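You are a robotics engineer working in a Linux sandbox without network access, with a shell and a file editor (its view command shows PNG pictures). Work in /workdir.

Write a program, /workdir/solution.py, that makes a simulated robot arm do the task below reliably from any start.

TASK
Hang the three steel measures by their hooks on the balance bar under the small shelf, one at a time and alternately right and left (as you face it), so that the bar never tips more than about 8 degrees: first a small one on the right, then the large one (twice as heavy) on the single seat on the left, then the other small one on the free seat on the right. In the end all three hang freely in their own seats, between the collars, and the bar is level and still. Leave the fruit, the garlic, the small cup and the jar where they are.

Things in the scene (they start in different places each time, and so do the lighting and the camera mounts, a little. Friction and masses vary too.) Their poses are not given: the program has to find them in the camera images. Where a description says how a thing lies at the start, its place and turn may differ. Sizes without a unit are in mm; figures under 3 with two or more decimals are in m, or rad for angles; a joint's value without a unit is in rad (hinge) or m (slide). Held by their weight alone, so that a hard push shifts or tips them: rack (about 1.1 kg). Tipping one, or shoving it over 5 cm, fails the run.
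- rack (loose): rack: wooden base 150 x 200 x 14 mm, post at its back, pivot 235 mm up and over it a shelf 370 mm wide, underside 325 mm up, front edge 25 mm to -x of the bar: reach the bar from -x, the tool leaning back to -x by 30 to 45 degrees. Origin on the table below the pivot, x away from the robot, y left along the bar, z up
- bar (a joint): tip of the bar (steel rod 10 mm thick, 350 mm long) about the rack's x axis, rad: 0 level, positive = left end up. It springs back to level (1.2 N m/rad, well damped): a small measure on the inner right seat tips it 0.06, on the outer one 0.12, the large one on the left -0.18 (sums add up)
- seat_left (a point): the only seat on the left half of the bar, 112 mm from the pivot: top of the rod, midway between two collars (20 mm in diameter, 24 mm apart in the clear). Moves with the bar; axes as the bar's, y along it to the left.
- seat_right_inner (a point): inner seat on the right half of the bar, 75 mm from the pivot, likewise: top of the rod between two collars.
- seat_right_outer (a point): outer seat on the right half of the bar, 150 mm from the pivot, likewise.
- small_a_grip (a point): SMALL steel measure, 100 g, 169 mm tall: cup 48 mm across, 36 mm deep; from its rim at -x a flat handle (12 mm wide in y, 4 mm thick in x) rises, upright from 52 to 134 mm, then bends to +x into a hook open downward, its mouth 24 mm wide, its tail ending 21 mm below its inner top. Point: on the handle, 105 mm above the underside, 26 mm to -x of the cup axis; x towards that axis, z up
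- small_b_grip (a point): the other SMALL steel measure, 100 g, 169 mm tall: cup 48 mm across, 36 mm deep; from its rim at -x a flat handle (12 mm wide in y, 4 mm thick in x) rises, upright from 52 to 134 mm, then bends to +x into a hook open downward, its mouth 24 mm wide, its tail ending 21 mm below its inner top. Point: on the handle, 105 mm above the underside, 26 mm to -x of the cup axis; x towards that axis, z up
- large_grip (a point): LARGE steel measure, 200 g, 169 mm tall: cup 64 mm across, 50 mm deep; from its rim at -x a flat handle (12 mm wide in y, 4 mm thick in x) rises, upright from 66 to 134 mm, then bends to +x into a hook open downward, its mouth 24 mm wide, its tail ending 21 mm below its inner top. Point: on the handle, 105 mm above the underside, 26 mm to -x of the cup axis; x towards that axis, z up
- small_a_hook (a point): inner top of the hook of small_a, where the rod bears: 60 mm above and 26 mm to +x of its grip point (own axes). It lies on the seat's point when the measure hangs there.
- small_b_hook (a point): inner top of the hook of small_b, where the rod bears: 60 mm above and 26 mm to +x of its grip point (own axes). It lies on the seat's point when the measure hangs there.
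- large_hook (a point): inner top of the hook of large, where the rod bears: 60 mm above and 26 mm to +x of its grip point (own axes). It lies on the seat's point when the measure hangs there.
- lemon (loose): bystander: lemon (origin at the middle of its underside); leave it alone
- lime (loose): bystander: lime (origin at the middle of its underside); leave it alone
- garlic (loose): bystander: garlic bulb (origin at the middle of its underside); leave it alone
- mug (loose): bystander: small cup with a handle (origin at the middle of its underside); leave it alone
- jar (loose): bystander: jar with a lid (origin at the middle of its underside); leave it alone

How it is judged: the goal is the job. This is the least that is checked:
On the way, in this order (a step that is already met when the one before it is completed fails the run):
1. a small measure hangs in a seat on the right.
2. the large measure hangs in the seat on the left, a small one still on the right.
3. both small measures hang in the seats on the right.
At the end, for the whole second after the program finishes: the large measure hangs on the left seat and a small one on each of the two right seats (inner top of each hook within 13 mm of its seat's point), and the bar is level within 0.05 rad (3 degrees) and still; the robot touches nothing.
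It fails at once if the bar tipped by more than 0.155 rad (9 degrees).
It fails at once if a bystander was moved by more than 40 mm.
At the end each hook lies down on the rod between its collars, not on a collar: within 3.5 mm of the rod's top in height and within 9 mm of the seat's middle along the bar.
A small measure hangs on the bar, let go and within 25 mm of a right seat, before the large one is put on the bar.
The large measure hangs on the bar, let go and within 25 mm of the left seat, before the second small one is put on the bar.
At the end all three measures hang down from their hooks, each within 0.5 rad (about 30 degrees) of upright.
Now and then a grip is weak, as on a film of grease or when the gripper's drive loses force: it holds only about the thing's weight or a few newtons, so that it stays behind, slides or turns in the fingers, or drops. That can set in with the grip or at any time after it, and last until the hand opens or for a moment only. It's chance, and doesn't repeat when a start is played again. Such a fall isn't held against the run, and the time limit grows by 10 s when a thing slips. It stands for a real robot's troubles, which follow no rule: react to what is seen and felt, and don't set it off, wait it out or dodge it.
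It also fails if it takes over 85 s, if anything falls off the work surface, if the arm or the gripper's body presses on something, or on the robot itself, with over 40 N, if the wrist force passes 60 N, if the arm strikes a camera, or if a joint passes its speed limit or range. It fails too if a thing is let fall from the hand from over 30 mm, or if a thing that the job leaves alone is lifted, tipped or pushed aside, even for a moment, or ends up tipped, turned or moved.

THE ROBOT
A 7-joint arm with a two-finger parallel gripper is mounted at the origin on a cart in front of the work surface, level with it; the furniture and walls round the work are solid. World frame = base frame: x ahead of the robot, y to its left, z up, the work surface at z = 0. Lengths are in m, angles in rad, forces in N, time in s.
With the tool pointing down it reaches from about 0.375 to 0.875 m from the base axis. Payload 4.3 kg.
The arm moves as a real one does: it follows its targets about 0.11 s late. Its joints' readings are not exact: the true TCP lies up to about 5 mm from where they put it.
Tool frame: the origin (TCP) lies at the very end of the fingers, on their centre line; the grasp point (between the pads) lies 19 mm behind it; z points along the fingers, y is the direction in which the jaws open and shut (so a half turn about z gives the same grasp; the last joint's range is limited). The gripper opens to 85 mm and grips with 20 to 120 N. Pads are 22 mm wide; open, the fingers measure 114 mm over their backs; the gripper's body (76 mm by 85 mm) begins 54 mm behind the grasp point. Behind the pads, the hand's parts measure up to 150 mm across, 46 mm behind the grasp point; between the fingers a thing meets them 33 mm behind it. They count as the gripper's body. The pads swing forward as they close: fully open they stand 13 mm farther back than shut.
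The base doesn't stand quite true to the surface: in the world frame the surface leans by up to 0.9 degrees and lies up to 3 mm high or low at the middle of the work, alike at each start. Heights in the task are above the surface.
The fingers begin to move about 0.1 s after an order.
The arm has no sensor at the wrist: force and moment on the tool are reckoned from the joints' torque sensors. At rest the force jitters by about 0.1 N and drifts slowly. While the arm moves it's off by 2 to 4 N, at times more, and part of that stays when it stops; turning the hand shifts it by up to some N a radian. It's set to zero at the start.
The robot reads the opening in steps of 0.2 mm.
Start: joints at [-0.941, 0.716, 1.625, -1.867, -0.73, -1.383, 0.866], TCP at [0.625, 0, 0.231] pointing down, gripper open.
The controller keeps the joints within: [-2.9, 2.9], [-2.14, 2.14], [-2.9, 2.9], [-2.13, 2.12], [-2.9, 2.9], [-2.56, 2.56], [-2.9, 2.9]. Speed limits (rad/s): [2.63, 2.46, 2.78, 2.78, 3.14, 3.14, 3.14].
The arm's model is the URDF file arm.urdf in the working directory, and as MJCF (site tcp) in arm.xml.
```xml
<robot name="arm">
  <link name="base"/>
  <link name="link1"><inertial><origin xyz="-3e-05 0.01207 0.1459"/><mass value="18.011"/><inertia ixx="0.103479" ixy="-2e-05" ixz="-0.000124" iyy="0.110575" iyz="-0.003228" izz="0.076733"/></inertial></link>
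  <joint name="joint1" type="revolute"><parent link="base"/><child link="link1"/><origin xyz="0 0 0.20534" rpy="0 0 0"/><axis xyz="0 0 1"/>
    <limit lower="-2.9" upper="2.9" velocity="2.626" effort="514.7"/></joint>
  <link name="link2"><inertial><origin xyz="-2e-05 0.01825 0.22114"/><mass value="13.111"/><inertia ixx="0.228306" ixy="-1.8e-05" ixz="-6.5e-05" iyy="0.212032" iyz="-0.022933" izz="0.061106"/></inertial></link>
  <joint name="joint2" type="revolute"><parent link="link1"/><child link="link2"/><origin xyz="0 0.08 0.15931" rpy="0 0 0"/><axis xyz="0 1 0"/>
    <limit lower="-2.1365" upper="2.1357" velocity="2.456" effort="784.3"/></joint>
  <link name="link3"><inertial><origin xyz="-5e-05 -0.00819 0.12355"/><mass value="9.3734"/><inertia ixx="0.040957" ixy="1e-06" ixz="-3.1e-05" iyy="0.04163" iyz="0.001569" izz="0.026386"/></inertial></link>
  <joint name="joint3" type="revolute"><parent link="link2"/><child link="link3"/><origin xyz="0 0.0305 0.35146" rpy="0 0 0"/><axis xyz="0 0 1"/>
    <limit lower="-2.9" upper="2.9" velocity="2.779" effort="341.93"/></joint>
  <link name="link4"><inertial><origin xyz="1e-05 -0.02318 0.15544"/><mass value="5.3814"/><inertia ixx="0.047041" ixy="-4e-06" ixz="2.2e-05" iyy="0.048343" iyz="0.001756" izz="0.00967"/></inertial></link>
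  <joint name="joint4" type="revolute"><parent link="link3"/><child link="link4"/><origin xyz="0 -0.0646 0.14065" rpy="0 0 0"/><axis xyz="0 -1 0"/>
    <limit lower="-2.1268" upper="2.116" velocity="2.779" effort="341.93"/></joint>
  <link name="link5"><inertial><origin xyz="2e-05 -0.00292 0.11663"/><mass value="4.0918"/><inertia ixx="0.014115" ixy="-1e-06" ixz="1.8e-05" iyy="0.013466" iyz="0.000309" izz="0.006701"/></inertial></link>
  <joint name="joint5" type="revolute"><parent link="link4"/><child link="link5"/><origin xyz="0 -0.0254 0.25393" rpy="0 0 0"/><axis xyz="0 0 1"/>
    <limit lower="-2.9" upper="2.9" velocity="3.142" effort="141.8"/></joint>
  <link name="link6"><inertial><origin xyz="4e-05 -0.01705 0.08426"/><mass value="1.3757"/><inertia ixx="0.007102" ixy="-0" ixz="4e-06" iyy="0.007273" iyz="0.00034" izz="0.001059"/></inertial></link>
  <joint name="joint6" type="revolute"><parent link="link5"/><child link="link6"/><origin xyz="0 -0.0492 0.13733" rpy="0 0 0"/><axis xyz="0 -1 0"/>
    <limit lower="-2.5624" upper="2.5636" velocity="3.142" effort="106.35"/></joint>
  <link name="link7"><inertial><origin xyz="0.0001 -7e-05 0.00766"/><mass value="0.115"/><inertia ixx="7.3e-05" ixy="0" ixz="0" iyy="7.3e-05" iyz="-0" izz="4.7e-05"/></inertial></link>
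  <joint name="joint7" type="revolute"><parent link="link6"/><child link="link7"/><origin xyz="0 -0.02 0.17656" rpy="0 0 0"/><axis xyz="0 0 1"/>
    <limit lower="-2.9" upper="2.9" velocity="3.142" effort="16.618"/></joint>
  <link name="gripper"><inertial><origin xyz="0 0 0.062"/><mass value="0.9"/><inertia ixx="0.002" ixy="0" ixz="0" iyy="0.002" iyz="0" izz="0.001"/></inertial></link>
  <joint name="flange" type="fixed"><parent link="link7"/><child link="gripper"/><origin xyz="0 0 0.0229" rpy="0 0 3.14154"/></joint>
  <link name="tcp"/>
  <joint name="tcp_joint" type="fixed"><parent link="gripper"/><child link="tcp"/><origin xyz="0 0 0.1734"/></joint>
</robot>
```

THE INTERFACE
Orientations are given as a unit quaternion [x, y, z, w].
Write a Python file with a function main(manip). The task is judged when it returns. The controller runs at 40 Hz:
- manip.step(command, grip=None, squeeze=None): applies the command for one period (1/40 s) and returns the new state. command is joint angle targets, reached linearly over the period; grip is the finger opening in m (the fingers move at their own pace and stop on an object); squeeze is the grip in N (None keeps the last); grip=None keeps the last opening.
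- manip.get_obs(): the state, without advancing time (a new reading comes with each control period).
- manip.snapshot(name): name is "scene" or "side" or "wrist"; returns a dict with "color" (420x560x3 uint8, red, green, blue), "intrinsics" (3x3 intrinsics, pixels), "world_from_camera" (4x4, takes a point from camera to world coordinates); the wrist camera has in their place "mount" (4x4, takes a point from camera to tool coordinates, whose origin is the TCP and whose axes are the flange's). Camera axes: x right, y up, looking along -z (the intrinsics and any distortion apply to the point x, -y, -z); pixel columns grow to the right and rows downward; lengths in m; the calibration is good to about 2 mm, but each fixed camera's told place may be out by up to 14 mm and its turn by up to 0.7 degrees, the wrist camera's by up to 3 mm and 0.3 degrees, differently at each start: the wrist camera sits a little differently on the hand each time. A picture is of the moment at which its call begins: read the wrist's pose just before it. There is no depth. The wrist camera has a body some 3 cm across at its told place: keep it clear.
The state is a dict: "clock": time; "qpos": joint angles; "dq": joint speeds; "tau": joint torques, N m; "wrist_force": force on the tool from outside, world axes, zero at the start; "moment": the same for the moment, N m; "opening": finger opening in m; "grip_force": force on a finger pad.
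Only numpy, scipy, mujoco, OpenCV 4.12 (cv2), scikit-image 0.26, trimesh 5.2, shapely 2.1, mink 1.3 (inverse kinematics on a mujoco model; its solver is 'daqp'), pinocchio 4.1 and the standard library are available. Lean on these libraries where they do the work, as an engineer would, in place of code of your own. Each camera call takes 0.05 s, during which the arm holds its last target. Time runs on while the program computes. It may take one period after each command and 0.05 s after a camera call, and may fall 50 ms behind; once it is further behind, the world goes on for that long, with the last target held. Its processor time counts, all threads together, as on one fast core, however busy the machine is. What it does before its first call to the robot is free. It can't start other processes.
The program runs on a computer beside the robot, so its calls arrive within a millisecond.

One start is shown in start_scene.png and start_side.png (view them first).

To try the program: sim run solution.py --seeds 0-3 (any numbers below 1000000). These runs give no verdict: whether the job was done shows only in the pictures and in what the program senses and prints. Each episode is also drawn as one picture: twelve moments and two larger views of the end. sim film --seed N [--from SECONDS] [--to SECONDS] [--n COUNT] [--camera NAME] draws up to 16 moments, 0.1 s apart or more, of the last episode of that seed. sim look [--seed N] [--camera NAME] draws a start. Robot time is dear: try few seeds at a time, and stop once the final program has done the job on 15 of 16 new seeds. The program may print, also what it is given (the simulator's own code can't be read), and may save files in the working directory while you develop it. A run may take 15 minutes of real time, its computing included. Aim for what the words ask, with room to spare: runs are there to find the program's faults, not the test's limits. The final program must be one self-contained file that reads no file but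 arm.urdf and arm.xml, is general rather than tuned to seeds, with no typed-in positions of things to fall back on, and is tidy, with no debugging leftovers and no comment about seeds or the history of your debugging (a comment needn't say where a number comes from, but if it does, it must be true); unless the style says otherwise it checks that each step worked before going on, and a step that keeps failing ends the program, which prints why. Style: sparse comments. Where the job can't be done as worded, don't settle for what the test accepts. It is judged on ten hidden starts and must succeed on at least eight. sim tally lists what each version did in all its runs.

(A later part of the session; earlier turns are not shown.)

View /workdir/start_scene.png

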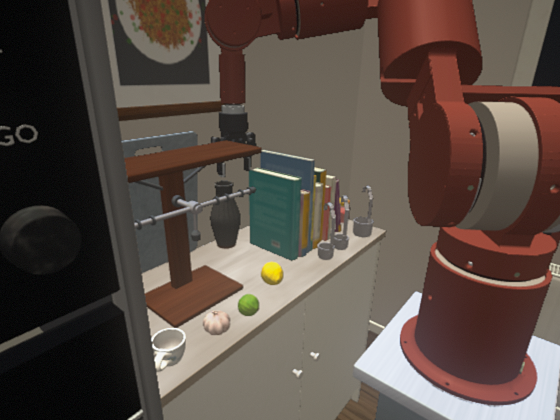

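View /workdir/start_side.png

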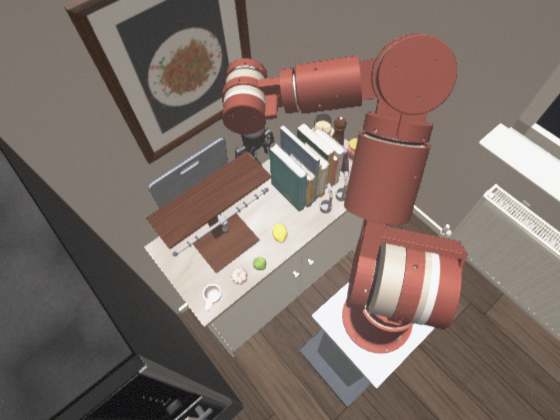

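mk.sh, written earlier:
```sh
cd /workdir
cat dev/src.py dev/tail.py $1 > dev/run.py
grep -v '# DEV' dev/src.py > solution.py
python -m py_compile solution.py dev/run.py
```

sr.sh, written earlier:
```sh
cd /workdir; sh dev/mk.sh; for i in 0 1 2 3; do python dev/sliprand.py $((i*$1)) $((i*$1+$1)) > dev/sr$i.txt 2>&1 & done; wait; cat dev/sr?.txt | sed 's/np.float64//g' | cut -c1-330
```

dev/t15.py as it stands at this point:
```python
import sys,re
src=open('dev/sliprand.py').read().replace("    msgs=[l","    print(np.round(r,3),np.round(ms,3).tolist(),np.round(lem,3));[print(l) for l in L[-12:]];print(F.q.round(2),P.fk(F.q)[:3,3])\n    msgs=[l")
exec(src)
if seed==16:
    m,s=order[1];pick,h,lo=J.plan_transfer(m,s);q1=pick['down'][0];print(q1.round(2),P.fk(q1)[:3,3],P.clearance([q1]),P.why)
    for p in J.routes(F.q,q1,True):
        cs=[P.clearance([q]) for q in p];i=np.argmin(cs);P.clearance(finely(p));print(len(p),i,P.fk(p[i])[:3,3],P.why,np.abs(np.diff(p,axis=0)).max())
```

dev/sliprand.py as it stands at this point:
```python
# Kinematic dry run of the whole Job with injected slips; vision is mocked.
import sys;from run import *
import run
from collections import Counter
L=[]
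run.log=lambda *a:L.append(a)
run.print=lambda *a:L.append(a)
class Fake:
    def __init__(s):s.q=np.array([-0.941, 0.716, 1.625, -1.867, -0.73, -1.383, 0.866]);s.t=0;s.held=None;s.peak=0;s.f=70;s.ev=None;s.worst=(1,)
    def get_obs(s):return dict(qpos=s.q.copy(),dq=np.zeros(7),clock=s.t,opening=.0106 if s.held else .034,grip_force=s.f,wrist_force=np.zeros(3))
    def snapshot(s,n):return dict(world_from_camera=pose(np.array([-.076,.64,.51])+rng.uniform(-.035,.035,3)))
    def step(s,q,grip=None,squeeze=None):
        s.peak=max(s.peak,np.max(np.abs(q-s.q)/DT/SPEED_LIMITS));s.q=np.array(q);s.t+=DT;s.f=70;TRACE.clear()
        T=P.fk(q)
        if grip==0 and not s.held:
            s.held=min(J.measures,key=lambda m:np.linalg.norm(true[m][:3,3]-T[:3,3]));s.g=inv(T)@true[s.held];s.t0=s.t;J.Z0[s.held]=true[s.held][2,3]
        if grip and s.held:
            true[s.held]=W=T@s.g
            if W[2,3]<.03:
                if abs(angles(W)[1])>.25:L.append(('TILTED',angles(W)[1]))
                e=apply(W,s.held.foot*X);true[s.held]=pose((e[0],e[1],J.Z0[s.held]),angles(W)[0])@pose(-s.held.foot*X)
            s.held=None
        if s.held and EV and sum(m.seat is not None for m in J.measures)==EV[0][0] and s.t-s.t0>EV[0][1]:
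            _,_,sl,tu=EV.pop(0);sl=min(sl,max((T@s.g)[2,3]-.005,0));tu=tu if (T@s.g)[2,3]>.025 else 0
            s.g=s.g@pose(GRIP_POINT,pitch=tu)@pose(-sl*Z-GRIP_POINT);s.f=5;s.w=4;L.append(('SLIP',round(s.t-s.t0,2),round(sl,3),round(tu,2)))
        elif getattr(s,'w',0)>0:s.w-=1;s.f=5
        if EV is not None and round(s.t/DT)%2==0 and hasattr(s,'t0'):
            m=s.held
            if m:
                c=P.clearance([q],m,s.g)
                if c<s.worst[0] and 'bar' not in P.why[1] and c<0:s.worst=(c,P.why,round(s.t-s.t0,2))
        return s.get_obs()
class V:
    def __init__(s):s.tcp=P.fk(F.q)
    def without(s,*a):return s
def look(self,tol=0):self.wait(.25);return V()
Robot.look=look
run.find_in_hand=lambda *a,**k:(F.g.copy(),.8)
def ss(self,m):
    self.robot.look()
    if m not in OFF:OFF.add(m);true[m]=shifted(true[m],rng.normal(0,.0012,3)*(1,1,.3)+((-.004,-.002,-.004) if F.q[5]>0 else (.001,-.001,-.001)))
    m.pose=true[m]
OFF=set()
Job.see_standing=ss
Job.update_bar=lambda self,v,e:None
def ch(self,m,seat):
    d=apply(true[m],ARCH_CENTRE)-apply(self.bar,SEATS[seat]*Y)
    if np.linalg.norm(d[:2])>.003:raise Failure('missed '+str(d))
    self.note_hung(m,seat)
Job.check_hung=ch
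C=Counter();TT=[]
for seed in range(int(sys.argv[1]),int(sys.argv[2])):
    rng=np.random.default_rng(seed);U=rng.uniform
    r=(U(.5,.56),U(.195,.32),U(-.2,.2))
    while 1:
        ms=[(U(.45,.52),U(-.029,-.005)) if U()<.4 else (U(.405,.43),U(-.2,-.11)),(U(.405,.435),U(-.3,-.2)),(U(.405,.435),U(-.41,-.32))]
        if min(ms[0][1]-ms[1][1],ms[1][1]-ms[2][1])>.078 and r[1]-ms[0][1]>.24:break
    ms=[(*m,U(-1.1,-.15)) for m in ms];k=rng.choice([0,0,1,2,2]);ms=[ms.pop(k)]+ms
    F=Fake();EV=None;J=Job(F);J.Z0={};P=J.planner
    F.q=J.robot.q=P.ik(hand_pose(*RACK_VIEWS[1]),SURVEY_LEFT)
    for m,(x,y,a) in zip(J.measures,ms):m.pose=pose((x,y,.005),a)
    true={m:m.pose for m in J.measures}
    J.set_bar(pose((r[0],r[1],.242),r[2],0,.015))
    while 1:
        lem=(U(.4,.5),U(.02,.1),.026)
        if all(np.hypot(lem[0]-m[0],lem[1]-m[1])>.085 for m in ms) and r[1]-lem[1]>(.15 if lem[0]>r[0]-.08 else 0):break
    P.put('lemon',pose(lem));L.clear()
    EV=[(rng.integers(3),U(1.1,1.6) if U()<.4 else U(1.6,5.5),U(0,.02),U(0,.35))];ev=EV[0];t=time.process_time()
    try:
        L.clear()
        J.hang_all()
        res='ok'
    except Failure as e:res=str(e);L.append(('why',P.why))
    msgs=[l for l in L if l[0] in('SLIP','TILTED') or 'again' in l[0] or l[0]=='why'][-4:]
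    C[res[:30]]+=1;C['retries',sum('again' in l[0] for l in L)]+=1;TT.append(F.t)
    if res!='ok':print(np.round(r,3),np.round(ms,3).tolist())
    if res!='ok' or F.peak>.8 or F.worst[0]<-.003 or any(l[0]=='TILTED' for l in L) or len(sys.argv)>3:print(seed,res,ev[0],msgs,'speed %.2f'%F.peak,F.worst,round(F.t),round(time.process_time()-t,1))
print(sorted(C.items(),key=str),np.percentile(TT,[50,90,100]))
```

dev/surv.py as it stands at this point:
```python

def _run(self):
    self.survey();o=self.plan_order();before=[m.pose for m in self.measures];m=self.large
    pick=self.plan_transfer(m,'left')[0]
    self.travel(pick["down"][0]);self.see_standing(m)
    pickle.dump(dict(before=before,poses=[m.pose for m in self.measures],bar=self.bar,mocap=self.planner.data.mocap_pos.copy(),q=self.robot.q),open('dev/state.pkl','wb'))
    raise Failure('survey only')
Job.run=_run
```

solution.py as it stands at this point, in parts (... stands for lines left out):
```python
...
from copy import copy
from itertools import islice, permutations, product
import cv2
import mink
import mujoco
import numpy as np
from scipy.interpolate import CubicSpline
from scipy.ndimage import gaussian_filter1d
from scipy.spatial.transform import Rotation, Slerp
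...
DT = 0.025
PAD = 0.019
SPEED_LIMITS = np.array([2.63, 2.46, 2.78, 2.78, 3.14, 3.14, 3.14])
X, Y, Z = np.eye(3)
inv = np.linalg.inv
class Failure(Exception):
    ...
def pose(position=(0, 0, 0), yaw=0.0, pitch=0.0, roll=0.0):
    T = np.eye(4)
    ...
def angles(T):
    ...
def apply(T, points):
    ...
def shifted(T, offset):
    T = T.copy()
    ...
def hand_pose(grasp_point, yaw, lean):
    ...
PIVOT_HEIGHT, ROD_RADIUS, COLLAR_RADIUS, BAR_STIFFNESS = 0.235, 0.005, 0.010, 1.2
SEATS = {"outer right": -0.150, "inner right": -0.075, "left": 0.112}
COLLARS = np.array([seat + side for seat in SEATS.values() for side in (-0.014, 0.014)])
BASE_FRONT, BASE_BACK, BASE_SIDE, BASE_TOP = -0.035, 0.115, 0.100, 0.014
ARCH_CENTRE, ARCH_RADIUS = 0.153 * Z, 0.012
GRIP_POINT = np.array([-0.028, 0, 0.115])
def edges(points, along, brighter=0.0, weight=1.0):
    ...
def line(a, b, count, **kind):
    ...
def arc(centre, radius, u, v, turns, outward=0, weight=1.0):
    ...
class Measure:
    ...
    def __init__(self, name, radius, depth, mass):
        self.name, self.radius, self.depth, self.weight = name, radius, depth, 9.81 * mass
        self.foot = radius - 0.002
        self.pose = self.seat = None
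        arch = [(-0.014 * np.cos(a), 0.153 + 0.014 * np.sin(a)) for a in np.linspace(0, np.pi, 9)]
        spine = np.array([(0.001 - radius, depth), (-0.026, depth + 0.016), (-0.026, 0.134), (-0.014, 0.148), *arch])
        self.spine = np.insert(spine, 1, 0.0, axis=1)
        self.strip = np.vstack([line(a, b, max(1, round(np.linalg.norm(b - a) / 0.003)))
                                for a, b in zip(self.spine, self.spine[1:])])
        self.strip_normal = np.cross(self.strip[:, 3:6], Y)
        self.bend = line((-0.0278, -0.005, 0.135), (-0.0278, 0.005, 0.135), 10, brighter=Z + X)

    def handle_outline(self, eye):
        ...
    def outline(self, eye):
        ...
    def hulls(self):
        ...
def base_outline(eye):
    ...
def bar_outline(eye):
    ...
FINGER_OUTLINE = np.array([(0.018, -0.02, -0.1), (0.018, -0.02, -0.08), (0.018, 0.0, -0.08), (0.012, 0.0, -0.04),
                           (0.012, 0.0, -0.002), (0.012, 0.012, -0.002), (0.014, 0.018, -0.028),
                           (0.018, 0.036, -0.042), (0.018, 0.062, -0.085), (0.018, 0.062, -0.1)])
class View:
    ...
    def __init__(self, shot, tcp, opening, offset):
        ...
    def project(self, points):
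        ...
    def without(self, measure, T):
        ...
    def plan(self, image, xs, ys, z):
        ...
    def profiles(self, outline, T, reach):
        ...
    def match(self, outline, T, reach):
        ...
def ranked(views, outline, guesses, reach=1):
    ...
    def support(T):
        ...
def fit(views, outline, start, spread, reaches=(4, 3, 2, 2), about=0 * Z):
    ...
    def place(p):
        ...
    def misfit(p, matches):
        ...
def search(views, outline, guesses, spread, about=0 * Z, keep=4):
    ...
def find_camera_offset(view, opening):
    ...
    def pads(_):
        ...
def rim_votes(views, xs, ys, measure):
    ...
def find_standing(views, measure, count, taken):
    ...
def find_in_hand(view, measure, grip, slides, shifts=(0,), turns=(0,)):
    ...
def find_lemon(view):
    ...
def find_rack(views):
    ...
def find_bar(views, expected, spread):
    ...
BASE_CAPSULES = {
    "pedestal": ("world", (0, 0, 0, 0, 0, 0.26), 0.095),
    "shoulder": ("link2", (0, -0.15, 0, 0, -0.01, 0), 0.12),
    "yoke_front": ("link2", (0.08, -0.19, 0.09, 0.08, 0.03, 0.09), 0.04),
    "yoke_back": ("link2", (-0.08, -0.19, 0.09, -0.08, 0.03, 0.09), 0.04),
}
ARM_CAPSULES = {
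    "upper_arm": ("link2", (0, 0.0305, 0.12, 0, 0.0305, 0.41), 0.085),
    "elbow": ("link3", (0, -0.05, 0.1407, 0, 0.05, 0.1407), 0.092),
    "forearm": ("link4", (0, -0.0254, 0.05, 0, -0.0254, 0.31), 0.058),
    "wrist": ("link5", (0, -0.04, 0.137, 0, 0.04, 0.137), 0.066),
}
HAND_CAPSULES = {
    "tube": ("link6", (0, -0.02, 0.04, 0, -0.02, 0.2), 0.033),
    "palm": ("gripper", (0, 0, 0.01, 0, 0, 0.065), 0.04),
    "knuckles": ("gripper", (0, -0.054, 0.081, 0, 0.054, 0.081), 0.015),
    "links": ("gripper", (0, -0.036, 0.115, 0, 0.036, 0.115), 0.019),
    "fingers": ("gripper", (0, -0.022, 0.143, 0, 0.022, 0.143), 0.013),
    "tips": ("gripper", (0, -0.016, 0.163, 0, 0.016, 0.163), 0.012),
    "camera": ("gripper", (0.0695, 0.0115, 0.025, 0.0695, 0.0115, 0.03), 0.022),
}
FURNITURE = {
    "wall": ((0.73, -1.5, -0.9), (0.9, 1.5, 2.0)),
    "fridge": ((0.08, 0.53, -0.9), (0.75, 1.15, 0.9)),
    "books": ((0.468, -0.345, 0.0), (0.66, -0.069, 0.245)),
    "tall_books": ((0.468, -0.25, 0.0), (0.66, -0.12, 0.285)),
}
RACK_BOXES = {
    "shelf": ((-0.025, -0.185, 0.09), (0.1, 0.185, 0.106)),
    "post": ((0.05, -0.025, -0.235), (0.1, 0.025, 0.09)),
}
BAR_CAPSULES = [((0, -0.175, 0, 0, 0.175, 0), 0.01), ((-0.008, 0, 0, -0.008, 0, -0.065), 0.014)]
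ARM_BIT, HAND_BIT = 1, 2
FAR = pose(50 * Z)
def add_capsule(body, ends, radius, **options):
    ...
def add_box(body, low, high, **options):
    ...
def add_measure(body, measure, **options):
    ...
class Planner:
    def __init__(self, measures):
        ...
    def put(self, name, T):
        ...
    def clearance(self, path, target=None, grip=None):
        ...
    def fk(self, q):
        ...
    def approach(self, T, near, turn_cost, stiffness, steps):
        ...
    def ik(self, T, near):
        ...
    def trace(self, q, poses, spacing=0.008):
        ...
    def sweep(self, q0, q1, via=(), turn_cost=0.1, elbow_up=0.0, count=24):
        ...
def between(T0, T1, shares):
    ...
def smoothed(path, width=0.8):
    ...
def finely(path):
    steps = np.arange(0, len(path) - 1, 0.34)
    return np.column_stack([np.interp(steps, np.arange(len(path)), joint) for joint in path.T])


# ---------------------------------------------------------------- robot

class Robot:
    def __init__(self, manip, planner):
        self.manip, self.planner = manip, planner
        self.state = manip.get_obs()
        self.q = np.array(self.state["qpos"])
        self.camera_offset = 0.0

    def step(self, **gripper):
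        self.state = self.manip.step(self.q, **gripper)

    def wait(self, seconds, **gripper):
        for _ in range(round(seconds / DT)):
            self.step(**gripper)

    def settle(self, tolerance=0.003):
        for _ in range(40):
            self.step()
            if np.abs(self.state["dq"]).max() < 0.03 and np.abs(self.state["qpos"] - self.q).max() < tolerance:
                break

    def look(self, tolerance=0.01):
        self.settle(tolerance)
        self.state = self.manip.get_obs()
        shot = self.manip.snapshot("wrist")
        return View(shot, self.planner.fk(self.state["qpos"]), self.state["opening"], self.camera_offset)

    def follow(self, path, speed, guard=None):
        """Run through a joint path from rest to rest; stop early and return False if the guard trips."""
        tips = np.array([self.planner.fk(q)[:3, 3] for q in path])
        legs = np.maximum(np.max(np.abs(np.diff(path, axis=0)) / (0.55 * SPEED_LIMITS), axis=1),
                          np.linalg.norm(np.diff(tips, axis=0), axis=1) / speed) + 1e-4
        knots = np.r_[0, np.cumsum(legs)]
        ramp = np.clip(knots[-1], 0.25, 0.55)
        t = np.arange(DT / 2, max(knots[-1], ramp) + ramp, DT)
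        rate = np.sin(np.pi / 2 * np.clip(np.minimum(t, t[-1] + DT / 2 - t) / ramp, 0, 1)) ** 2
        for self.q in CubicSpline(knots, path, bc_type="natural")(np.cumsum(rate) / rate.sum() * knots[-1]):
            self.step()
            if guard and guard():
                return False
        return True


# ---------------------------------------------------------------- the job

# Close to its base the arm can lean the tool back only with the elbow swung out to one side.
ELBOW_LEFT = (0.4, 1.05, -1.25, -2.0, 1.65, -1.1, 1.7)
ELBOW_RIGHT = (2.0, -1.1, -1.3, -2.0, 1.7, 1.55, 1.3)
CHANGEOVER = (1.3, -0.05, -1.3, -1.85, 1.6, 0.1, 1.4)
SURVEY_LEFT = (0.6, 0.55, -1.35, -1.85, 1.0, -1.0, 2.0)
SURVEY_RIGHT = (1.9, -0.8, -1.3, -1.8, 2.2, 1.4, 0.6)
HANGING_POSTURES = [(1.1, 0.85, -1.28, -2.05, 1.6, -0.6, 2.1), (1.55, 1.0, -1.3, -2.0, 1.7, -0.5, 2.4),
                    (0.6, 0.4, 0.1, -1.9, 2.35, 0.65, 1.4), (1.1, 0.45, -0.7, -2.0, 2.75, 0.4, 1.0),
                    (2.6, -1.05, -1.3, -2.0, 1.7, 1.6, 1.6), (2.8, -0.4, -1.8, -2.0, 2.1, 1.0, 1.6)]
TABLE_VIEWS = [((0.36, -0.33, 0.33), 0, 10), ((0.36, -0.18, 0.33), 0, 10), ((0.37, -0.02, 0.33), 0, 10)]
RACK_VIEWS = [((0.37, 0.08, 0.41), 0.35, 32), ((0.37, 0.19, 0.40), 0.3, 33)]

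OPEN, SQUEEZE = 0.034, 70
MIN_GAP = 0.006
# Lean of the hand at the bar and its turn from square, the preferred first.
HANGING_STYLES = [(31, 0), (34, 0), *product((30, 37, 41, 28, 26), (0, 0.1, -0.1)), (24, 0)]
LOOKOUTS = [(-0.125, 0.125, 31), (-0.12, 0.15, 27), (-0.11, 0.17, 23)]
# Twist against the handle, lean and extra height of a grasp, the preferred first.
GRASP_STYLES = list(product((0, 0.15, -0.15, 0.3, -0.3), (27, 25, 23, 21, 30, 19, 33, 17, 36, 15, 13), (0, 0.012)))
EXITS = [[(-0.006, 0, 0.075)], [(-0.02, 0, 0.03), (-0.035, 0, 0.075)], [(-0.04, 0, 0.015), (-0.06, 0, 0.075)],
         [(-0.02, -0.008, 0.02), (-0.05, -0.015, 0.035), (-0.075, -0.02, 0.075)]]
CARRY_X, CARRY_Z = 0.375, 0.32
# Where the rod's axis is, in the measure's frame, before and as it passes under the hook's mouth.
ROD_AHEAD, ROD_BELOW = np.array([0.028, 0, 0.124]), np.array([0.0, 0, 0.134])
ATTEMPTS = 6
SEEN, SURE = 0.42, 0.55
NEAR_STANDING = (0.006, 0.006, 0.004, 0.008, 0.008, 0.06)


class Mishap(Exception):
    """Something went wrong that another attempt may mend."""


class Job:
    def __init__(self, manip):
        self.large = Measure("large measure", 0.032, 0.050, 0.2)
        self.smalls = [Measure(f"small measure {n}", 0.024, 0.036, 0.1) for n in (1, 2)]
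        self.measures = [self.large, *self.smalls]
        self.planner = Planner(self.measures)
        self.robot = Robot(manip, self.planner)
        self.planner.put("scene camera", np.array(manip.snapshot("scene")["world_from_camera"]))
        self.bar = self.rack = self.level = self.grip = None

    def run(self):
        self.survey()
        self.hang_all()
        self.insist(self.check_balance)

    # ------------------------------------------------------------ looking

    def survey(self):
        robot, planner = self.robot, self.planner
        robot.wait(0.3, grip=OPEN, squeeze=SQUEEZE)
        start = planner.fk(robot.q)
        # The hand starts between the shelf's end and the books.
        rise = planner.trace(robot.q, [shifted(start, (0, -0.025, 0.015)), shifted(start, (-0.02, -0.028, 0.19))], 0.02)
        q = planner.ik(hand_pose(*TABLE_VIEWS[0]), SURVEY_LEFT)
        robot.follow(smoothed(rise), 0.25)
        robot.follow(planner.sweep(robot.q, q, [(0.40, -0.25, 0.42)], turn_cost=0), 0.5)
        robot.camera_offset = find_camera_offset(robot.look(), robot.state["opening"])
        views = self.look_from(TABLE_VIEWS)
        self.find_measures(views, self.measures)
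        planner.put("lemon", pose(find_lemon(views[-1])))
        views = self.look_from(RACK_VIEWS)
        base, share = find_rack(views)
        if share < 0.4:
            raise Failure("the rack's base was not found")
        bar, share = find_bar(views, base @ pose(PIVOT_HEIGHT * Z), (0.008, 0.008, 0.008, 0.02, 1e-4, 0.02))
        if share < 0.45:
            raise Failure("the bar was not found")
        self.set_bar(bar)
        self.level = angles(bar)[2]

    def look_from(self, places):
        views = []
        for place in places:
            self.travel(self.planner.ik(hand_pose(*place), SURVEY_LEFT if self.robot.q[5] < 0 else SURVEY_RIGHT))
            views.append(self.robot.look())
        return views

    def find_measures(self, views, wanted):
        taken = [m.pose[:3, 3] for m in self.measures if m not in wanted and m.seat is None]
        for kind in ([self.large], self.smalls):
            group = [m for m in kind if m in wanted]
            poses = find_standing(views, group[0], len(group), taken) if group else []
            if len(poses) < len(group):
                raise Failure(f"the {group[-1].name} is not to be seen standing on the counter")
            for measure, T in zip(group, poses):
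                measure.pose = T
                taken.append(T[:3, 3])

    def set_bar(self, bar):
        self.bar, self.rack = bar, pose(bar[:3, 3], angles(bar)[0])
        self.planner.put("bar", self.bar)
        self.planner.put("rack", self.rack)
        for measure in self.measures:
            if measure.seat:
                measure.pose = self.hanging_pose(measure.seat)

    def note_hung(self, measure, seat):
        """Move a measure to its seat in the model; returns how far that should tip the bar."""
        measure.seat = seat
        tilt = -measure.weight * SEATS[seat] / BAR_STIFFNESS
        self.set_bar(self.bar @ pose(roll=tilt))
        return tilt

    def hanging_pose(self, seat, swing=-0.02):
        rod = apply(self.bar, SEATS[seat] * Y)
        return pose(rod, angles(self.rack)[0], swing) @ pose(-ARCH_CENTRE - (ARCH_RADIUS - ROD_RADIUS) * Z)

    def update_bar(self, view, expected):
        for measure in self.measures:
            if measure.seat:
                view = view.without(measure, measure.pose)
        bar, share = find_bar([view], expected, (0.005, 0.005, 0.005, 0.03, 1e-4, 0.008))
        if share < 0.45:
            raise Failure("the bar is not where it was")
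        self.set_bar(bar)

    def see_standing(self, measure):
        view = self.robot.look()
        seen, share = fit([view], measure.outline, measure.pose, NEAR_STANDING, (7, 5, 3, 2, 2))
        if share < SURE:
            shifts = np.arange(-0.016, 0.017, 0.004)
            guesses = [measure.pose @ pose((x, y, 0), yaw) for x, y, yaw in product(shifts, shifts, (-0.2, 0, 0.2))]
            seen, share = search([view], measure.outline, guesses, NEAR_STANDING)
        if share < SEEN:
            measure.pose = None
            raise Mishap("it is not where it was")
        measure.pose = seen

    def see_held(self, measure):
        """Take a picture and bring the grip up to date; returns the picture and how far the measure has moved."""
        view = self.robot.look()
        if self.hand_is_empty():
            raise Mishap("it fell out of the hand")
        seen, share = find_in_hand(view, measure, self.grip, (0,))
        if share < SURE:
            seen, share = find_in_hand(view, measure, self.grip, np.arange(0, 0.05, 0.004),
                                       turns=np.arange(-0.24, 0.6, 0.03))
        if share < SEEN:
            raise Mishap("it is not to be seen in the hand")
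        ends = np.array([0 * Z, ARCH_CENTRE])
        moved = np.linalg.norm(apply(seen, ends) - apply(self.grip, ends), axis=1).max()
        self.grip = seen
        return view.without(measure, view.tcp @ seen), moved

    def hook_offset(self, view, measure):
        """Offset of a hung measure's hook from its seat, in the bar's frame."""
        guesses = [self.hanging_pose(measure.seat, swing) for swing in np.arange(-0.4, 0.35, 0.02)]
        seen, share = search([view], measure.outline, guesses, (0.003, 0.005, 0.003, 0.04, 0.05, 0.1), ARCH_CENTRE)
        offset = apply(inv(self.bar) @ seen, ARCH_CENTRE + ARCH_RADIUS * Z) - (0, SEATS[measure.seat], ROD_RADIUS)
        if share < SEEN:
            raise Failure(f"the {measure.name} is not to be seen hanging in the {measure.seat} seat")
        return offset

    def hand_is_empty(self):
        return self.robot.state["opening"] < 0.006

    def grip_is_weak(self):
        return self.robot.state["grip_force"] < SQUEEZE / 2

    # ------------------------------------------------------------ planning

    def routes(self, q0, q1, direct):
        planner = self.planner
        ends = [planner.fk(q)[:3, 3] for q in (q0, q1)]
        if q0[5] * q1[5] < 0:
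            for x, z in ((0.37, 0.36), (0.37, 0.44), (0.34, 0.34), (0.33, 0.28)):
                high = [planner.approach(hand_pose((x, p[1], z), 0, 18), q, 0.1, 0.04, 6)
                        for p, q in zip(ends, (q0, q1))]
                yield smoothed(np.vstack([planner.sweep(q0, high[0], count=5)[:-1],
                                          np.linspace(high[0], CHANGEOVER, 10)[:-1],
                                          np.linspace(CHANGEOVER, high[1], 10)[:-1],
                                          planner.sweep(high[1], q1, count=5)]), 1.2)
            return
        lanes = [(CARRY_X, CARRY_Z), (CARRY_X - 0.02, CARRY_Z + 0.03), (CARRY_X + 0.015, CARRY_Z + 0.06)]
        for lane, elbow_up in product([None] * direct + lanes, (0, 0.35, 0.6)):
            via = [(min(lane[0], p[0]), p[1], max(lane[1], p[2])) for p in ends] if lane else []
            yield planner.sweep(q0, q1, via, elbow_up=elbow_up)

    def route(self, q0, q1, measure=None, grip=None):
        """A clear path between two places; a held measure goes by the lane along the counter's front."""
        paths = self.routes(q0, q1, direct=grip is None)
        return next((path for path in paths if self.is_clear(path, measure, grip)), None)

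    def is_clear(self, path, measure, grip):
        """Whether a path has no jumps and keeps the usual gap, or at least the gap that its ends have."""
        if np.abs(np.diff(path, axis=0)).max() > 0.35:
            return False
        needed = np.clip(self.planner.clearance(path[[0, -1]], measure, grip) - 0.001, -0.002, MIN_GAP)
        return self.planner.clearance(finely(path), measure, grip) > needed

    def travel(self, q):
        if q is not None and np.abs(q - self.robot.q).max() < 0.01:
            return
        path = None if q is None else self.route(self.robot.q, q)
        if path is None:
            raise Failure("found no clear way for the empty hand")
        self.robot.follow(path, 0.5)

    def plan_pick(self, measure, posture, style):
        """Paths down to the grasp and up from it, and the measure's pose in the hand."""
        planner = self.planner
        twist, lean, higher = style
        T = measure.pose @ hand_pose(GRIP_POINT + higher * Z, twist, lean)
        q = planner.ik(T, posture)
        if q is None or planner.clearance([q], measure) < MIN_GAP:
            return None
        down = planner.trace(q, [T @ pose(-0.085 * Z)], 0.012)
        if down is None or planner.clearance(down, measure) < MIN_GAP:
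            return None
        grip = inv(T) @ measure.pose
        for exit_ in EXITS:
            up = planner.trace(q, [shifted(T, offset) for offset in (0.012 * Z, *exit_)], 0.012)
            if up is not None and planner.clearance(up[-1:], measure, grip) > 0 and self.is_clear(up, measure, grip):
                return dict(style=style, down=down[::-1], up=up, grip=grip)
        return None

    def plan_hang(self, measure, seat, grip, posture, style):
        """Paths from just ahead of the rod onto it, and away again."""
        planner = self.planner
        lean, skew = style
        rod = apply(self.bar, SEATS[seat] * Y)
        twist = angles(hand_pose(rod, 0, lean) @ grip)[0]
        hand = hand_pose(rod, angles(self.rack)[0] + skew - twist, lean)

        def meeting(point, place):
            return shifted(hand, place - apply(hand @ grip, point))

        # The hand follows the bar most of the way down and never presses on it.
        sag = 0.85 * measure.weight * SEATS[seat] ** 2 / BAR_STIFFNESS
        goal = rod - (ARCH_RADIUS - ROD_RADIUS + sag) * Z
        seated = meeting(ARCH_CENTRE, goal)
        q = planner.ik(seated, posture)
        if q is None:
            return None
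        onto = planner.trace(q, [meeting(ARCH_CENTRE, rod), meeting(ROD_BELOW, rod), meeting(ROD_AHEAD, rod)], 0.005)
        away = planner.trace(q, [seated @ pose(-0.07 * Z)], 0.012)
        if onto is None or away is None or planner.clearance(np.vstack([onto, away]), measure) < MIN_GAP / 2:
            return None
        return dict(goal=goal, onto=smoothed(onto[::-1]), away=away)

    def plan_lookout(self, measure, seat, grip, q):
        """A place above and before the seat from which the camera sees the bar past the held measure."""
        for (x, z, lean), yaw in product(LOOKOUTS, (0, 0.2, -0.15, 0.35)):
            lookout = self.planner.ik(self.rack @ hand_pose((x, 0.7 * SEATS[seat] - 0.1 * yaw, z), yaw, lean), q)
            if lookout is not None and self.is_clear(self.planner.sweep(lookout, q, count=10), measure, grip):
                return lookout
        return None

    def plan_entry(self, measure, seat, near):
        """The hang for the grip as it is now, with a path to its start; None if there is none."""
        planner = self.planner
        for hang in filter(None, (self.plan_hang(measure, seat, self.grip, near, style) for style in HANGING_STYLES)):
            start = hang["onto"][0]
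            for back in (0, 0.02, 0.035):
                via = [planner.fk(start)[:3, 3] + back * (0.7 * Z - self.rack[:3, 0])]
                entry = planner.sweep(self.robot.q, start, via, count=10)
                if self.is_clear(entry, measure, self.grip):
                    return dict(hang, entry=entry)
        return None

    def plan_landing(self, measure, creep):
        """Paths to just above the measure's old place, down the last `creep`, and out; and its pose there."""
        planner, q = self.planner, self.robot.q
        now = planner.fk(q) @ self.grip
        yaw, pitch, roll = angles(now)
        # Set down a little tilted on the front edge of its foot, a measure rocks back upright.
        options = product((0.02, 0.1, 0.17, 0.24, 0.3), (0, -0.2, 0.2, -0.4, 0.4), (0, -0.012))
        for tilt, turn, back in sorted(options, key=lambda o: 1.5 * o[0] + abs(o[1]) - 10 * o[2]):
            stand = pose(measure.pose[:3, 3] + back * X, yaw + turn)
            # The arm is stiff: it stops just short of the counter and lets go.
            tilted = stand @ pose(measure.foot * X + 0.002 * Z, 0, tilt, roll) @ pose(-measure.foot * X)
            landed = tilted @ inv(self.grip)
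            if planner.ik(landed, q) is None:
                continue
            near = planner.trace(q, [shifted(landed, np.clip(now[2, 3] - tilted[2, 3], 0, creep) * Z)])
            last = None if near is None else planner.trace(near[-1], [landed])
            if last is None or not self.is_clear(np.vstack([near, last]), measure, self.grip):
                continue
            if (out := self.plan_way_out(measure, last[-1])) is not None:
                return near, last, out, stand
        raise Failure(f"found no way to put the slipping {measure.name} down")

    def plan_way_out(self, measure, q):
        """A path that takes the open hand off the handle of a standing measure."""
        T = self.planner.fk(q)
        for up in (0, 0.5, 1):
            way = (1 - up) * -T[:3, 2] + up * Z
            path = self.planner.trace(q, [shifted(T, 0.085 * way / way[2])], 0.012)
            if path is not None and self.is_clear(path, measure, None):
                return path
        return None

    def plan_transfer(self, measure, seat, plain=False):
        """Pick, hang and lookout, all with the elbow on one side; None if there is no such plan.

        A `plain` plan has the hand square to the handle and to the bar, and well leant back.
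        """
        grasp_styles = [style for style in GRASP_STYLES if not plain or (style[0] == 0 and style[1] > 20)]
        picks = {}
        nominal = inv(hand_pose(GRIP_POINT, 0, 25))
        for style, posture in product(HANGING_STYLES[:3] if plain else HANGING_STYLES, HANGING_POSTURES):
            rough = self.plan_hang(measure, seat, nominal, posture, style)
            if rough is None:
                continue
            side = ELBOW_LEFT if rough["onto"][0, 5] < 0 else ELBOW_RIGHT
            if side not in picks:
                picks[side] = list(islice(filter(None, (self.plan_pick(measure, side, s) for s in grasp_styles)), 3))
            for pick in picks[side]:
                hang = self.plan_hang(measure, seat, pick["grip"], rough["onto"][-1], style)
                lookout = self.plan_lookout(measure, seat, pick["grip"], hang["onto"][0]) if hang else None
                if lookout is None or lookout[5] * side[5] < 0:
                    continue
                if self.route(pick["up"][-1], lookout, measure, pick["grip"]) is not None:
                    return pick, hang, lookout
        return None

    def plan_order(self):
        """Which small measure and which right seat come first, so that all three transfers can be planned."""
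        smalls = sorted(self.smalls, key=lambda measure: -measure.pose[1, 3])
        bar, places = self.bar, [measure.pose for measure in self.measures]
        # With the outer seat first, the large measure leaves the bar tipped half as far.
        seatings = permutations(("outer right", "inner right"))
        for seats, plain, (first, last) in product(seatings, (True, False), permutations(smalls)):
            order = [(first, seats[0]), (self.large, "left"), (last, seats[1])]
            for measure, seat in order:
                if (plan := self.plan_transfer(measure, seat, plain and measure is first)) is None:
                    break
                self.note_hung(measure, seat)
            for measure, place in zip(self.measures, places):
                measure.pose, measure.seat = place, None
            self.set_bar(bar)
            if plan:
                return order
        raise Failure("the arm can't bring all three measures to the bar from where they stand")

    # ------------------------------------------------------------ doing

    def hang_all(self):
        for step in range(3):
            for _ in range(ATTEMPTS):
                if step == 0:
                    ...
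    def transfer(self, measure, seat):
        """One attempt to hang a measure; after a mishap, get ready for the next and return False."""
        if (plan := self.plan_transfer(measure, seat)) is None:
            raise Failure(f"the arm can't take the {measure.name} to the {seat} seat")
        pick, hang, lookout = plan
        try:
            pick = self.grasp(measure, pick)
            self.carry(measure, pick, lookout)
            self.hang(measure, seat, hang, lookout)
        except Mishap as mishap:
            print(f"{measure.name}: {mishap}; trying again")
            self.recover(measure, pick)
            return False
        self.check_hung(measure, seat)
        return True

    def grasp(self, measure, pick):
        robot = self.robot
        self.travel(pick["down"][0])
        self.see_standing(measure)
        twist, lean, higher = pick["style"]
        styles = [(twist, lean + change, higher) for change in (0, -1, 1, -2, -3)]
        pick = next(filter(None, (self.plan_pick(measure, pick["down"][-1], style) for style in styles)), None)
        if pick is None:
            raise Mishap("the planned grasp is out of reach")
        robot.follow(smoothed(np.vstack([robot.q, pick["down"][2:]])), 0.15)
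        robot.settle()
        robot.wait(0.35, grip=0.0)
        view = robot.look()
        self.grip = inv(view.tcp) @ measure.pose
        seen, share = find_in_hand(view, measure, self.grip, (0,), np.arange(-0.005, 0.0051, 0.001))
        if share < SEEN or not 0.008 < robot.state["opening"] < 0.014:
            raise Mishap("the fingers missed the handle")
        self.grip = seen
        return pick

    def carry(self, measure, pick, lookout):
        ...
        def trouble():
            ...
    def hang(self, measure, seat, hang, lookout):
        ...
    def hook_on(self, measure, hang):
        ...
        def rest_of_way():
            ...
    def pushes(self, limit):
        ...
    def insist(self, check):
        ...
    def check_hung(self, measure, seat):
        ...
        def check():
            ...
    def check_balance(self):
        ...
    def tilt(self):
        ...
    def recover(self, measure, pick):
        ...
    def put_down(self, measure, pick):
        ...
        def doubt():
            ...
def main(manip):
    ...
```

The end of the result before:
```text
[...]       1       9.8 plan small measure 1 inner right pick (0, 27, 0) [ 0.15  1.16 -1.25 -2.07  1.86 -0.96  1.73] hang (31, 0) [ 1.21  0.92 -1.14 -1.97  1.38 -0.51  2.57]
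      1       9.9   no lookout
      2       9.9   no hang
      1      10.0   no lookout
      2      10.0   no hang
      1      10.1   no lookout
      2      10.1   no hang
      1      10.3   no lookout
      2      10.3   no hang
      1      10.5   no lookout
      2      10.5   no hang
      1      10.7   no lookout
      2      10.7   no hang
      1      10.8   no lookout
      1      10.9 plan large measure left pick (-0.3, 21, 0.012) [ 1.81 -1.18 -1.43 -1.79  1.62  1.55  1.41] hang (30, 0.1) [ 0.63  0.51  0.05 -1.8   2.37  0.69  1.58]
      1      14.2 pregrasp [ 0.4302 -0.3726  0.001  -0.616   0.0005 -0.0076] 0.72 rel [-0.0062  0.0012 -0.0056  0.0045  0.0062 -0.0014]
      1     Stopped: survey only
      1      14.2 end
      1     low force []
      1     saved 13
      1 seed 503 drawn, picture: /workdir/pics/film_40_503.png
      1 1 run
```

```bash
cd /workdir && cp dev/src.py dev/src_v39.py && python - <<'E'
p='dev/src.py'; s=open(p).read()
def rep(a,b):
    global s
    assert s.count(a)==1,(s.count(a),a)
    s=s.replace(a,b)
a=s.index('    def plan_transfer(self, measure, seat, plain=False):');b=s.index('    # ------------------------------------------------------------ doing')
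s=s[:a]+'''    def pairings(self, measure, seat):
        """Picks, each with a hanging style and a posture at the seat that has the elbow on the same side."""
        picks = {}
        nominal = inv(hand_pose(GRIP_POINT, 0, 25))
        for style, posture in product(HANGING_STYLES, HANGING_POSTURES):
            if (rough := self.plan_hang(measure, seat, nominal, posture, style)) is None:
                continue
            side = ELBOW_LEFT if rough["onto"][0, 5] < 0 else ELBOW_RIGHT
            if side not in picks:
                picks[side] = list(islice(filter(None, (self.plan_pick(measure, side, s) for s in GRASP_STYLES)), 3))
            for pick in picks[side]:
                yield pick, style, rough["onto"][-1]

    def plan_transfer(self, measure, seat):
        """Pick, hang and lookout; None if there is no such plan."""
        for pick, style, posture in islice(self.pairings(measure, seat), 70):
            hang = self.plan_hang(measure, seat, pick["grip"], posture, style)
            lookout = self.plan_lookout(measure, seat, pick["grip"], hang["onto"][0]) if hang else None
            if lookout is None or lookout[5] * posture[5] < 0:
                log("  no", "lookout" if hang else "hang")  # DEV
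                continue
            if self.route(pick["up"][-1], lookout, measure, pick["grip"]) is not None:
                log("plan", measure.name, seat, "pick", pick["style"], pick["down"][-1].round(2), "hang", style, hang["onto"][-1].round(2), self.gap)  # DEV
                return pick, hang, lookout
        return None

    def awkwardness(self, order):
        """How far an order's grasps are from square and well leant back; infinite if it can't be planned."""
        bar, places, cost = self.bar, [measure.pose for measure in self.measures], 0
        for measure, seat in order:
            if (plan := self.plan_transfer(measure, seat)) is None:
                cost = np.inf
                break
            twist, lean, _ = plan[0]["style"]
            cost += abs(twist) + 0.02 * max(0, 21 - lean)
            self.note_hung(measure, seat)
        for measure, place in zip(self.measures, places):
            measure.pose, measure.seat = place, None
        self.set_bar(bar)
        return cost

    def plan_order(self):
        """Which small measure and which right seat come first."""
        smalls = sorted(self.smalls, key=lambda measure: -measure.pose[1, 3])
        # With the outer seat first, the large measure leaves the bar tipped half as far.
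        for self.gap, seats in product(GAPS, permutations(("outer right", "inner right"))):
            best, least = None, np.inf
            for first, last in permutations(smalls):
                order = [(first, seats[0]), (self.large, "left"), (last, seats[1])]
                if least > 0 and (cost := self.awkwardness(order)) < least:
                    best, least = order, cost
            if best:
                return best
        raise Failure("the arm can't bring all three measures to the bar from where they stand")

'''+s[b:]
rep('''        if (plan := self.plan_transfer(measure, seat)) is None:
            raise Failure(f"the arm can't take the {measure.name} to the {seat} seat")
''','''        for self.gap in GAPS:
            if plan := self.plan_transfer(measure, seat):
                break
        else:
            raise Failure(f"the arm can't take the {measure.name} to the {seat} seat")
''')
rep("MIN_GAP = 0.006\n","# Room left round the collision model: the usual, and what must do in a tight spot.\nGAPS = (0.006, 0.002)\n")
s=s.replace("MIN_GAP","self.gap")
rep("        self.bar = self.rack = self.level = self.grip = None\n","        self.bar = self.rack = self.level = self.grip = None\n        self.gap = GAPS[0]\n")
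rep('''            raise Mishap("it is not where it was")
        measure.pose = seen
''','''            raise Mishap("it is not where it was")
        # The arm's own error changes with its posture, and moves an untouched measure and its neighbours alike.
        for other in self.measures:
            if not measure.handled and other is not measure and np.linalg.norm((other.pose - seen)[:3, 3]) < 0.13:
                other.pose = shifted(other.pose, (seen - measure.pose)[:3, 3])
        measure.pose = seen
''')
rep("if not measure.handled and other is not measure and np.linalg.norm((other.pose - seen)[:3, 3]) < 0.13:",
    "beside = other is not measure and other.seat is None and np.linalg.norm((other.pose - seen)[:3, 3]) < 0.13\n            if beside and not measure.handled:")
rep("        self.pose = self.seat = None\n","        self.pose = self.seat = None\n        self.handled = False\n")
rep("        robot.wait(0.35, grip=0.0)\n","        robot.wait(0.35, grip=0.0)\n        measure.handled = True\n")
open(p,'w').write(s)
p='dev/sliprand.py'; s=open(p).read()
a=s.index("def ss(self,m):");b=s.index("OFF=set()")
s=s[:a]+'''_ss=Job.see_standing
def ss(self,m):
    if m not in OFF:OFF.add(m);true[m]=shifted(true[m],rng.normal(0,.0012,3)*(1,1,.3)+((-.005,.004 if true[m][1,3]<-.3 else -.001,-.005) if F.q[5]>0 else (.001,-.001,-.001)))
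    run.fit=lambda *a,**k:(true[m],.8);_ss(self,m)
run.draw=lambda *a:0
'''+s[b:]
s=s.replace("TT.append(F.t)","TT.append(F.t+1.5*(time.process_time()-t));C['tight']+=any(l[0]=='plan' and l[-1]<.003 for l in L)")
open(p,'w').write(s)
E
sh dev/mk.sh; python - <<'E'
import sys;sys.path.insert(0,'dev')
import run,pickle,time;from run import *
run.log=lambda *a:print(*a) if a[0]=='plan' else None
st=pickle.load(open('dev/state.pkl','rb'))
class Fake:
    def get_obs(self):return dict(qpos=st['q'],clock=0)
    def snapshot(self,n):return dict(world_from_camera=pose(st['mocap'][2]))
for k in('before','poses'):
  J=Job(Fake());J.planner.data.mocap_pos[:]=st['mocap']
  for m,T in zip(J.measures,st[k]):m.pose=T
  J.set_bar(st['bar']);t=time.process_time();print([(m.name,s) for m,s in J.plan_order()],time.process_time()-t)
E
time sh dev/sr.sh 75
```

```text
plan small measure 2 outer right pick (0, 27, 0.012) [ 0.92  0.99 -1.09 -2.09  1.57 -0.51  2.45] hang (31, 0) [ 1.02  0.92 -1.2  -2.05  1.61 -0.62  2.15] 0.006
plan large measure left pick (-0.3, 21, 0.012) [ 1.81 -1.18 -1.43 -1.79  1.62  1.55  1.41] hang (34, 0) [ 0.72  0.53 -0.   -1.75  2.33  0.79  1.74] 0.006
plan small measure 1 inner right pick (0, 27, 0) [ 0.15  1.16 -1.25 -2.07  1.86 -0.96  1.73] hang (31, 0) [ 1.21  0.92 -1.14 -1.97  1.38 -0.51  2.57] 0.006
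plan small measure 1 outer right pick (0, 27, 0) [ 0.15  1.16 -1.25 -2.07  1.86 -0.96  1.73] hang (31, 0) [ 1.    0.92 -1.17 -2.06  1.65 -0.61  2.1 ] 0.006
plan large measure left pick (0, 27, 0) [ 1.69 -1.21 -1.41 -1.9   1.53  1.39  1.13] hang (31, 0) [ 0.58  0.45  0.07 -1.89  2.3   0.56  1.45] 0.006
plan small measure 2 inner right pick (0, 27, 0.012) [ 0.92  0.99 -1.09 -2.09  1.57 -0.51  2.45] hang (31, 0) [ 1.23  0.93 -1.18 -1.96  1.35 -0.53  2.61] 0.006
[('small measure 1', 'outer right'), ('large measure', 'left'), ('small measure 2', 'inner right')] 1.7520517720000002
plan small measure 2 outer right pick (0, 27, 0.012) [ 0.92  0.99 -1.09 -2.09  1.57 -0.51  2.45] hang (31, 0) [ 1.02  0.92 -1.2  -2.05  1.61 -0.62  2.15] 0.006
plan small measure 1 outer right pick (0, 27, 0) [ 0.15  1.16 -1.25 -2.07  1.86 -0.96  1.73] hang (31, 0) [ 1.    0.92 -1.17 -2.06  1.65 -0.61  2.1 ] 0.006
plan large measure left pick (0, 27, 0) [ 1.69 -1.21 -1.42 -1.91  1.53  1.39  1.14] hang (31, 0) [ 0.58  0.45  0.07 -1.89  2.3   0.56  1.45] 0.006
plan small measure 2 inner right pick (0, 27, 0.012) [ 0.92  0.99 -1.09 -2.09  1.57 -0.51  2.45] hang (31, 0) [ 1.23  0.93 -1.18 -1.96  1.35 -0.53  2.61] 0.006
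[('small measure 1', 'outer right'), ('large measure', 'left'), ('small measure 2', 'inner right')] 2.0292673759999995
[0.508 0.257 0.041] [[0.434, -0.28, -0.538], [0.425, -0.151, -0.764], [0.422, -0.366, -0.876]]
11 the arm can't take the large measure to the left seat 2 [('why', (0.0013, ['palm', 'rack']))] speed 0.50 (1,) 11 24.4
[0.551 0.215 0.023] [[0.435, -0.217, -1.093], [0.492, -0.027, -0.521], [0.406, -0.359, -0.93]]
17 the arm can't bring all three measures to the bar from where they stand 0 [('why', (0.0037, ['palm', 'rack']))] speed 0.00 (1,) 0 35.1
[0.522 0.291 0.068] [[0.416, -0.11, -0.465], [0.435, -0.205, -0.526], [0.411, -0.348, -0.556]]
61 the arm can't take the large measure to the left seat 1 [('large measure: the grip gave way; trying again',), ('TILTED', (0.30050631127933336)), ('large measure: the planned grasp is out of reach; trying again',), ('why', (0.0013, ['palm', 'rack']))] speed 0.57 (1,) 20 4.6
[("the arm can't bring all three ", 1), ("the arm can't take the large m", 2), ('ok', 72), ('tight', 1), (('retries', 0), 40), (('retries', 1), 34), (('retries', 2), 1)] [42.6221 52.1066 57.7813]
[ 0.519  0.223 -0.127] [[0.434, -0.269, -0.224], [0.423, -0.16, -1.047], [0.408, -0.387, -0.484]]
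103 the arm can't take the large measure to the left seat 0 [('SLIP', 1.15, 0.0, 0), ('why', (0.0013, ['palm', 'rack']))] speed 0.56 (1,) 11 13.2
[ 0.54   0.254 -0.027] [[0.435, -0.203, -1.044], [0.472, -0.028, -0.821], [0.421, -0.321, -0.549]]
128 the arm can't bring all three measures to the bar from where they stand 0 [('why', (0.0037, ['palm', 'rack']))] speed 0.00 (1,) 0 41.8
[ 0.505  0.228 -0.111] [[0.422, -0.403, -0.238], [0.514, -0.016, -0.964], [0.413, -0.236, -0.814]]
149 the arm can't bring all three measures to the bar from where they stand 0 [('why', (0.0011, ['palm', 'rack']))] speed 0.00 (1,) 0 15.3
[("the arm can't bring all three ", 2), ("the arm can't take the large m", 1), ('ok', 72), ('tight', 2), (('retries', 0), 33), (('retries', 1), 41), (('retries', 2), 1)] [ 44.6372  54.4329 122.6876]
[('ok', 75), ('tight', 0), (('retries', 0), 35), (('retries', 1), 38), (('retries', 2), 2)] [44.6808 54.6373 62.2882]
[0.513 0.239 0.095] [[0.411, -0.153, -0.86], [0.407, -0.253, -0.516], [0.418, -0.398, -0.525]]
241 missed [ 0.0071  0.0007 -0.0176] 2 [('SLIP', 5.32, 0.001, 0.2), ('why', (-0.009, ['held small measure 2', 'bar']))] speed 0.56 (1,) 34 1.8
[('missed [ 0.0071  0.0007 -0.017', 1), ('ok', 74), ('tight', 0), (('retries', 0), 42), (('retries', 1), 33)] [42.7941 52.4654 56.7711]

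real	4m51.585s
user	15m2.177s
sys	0m0.476s
```

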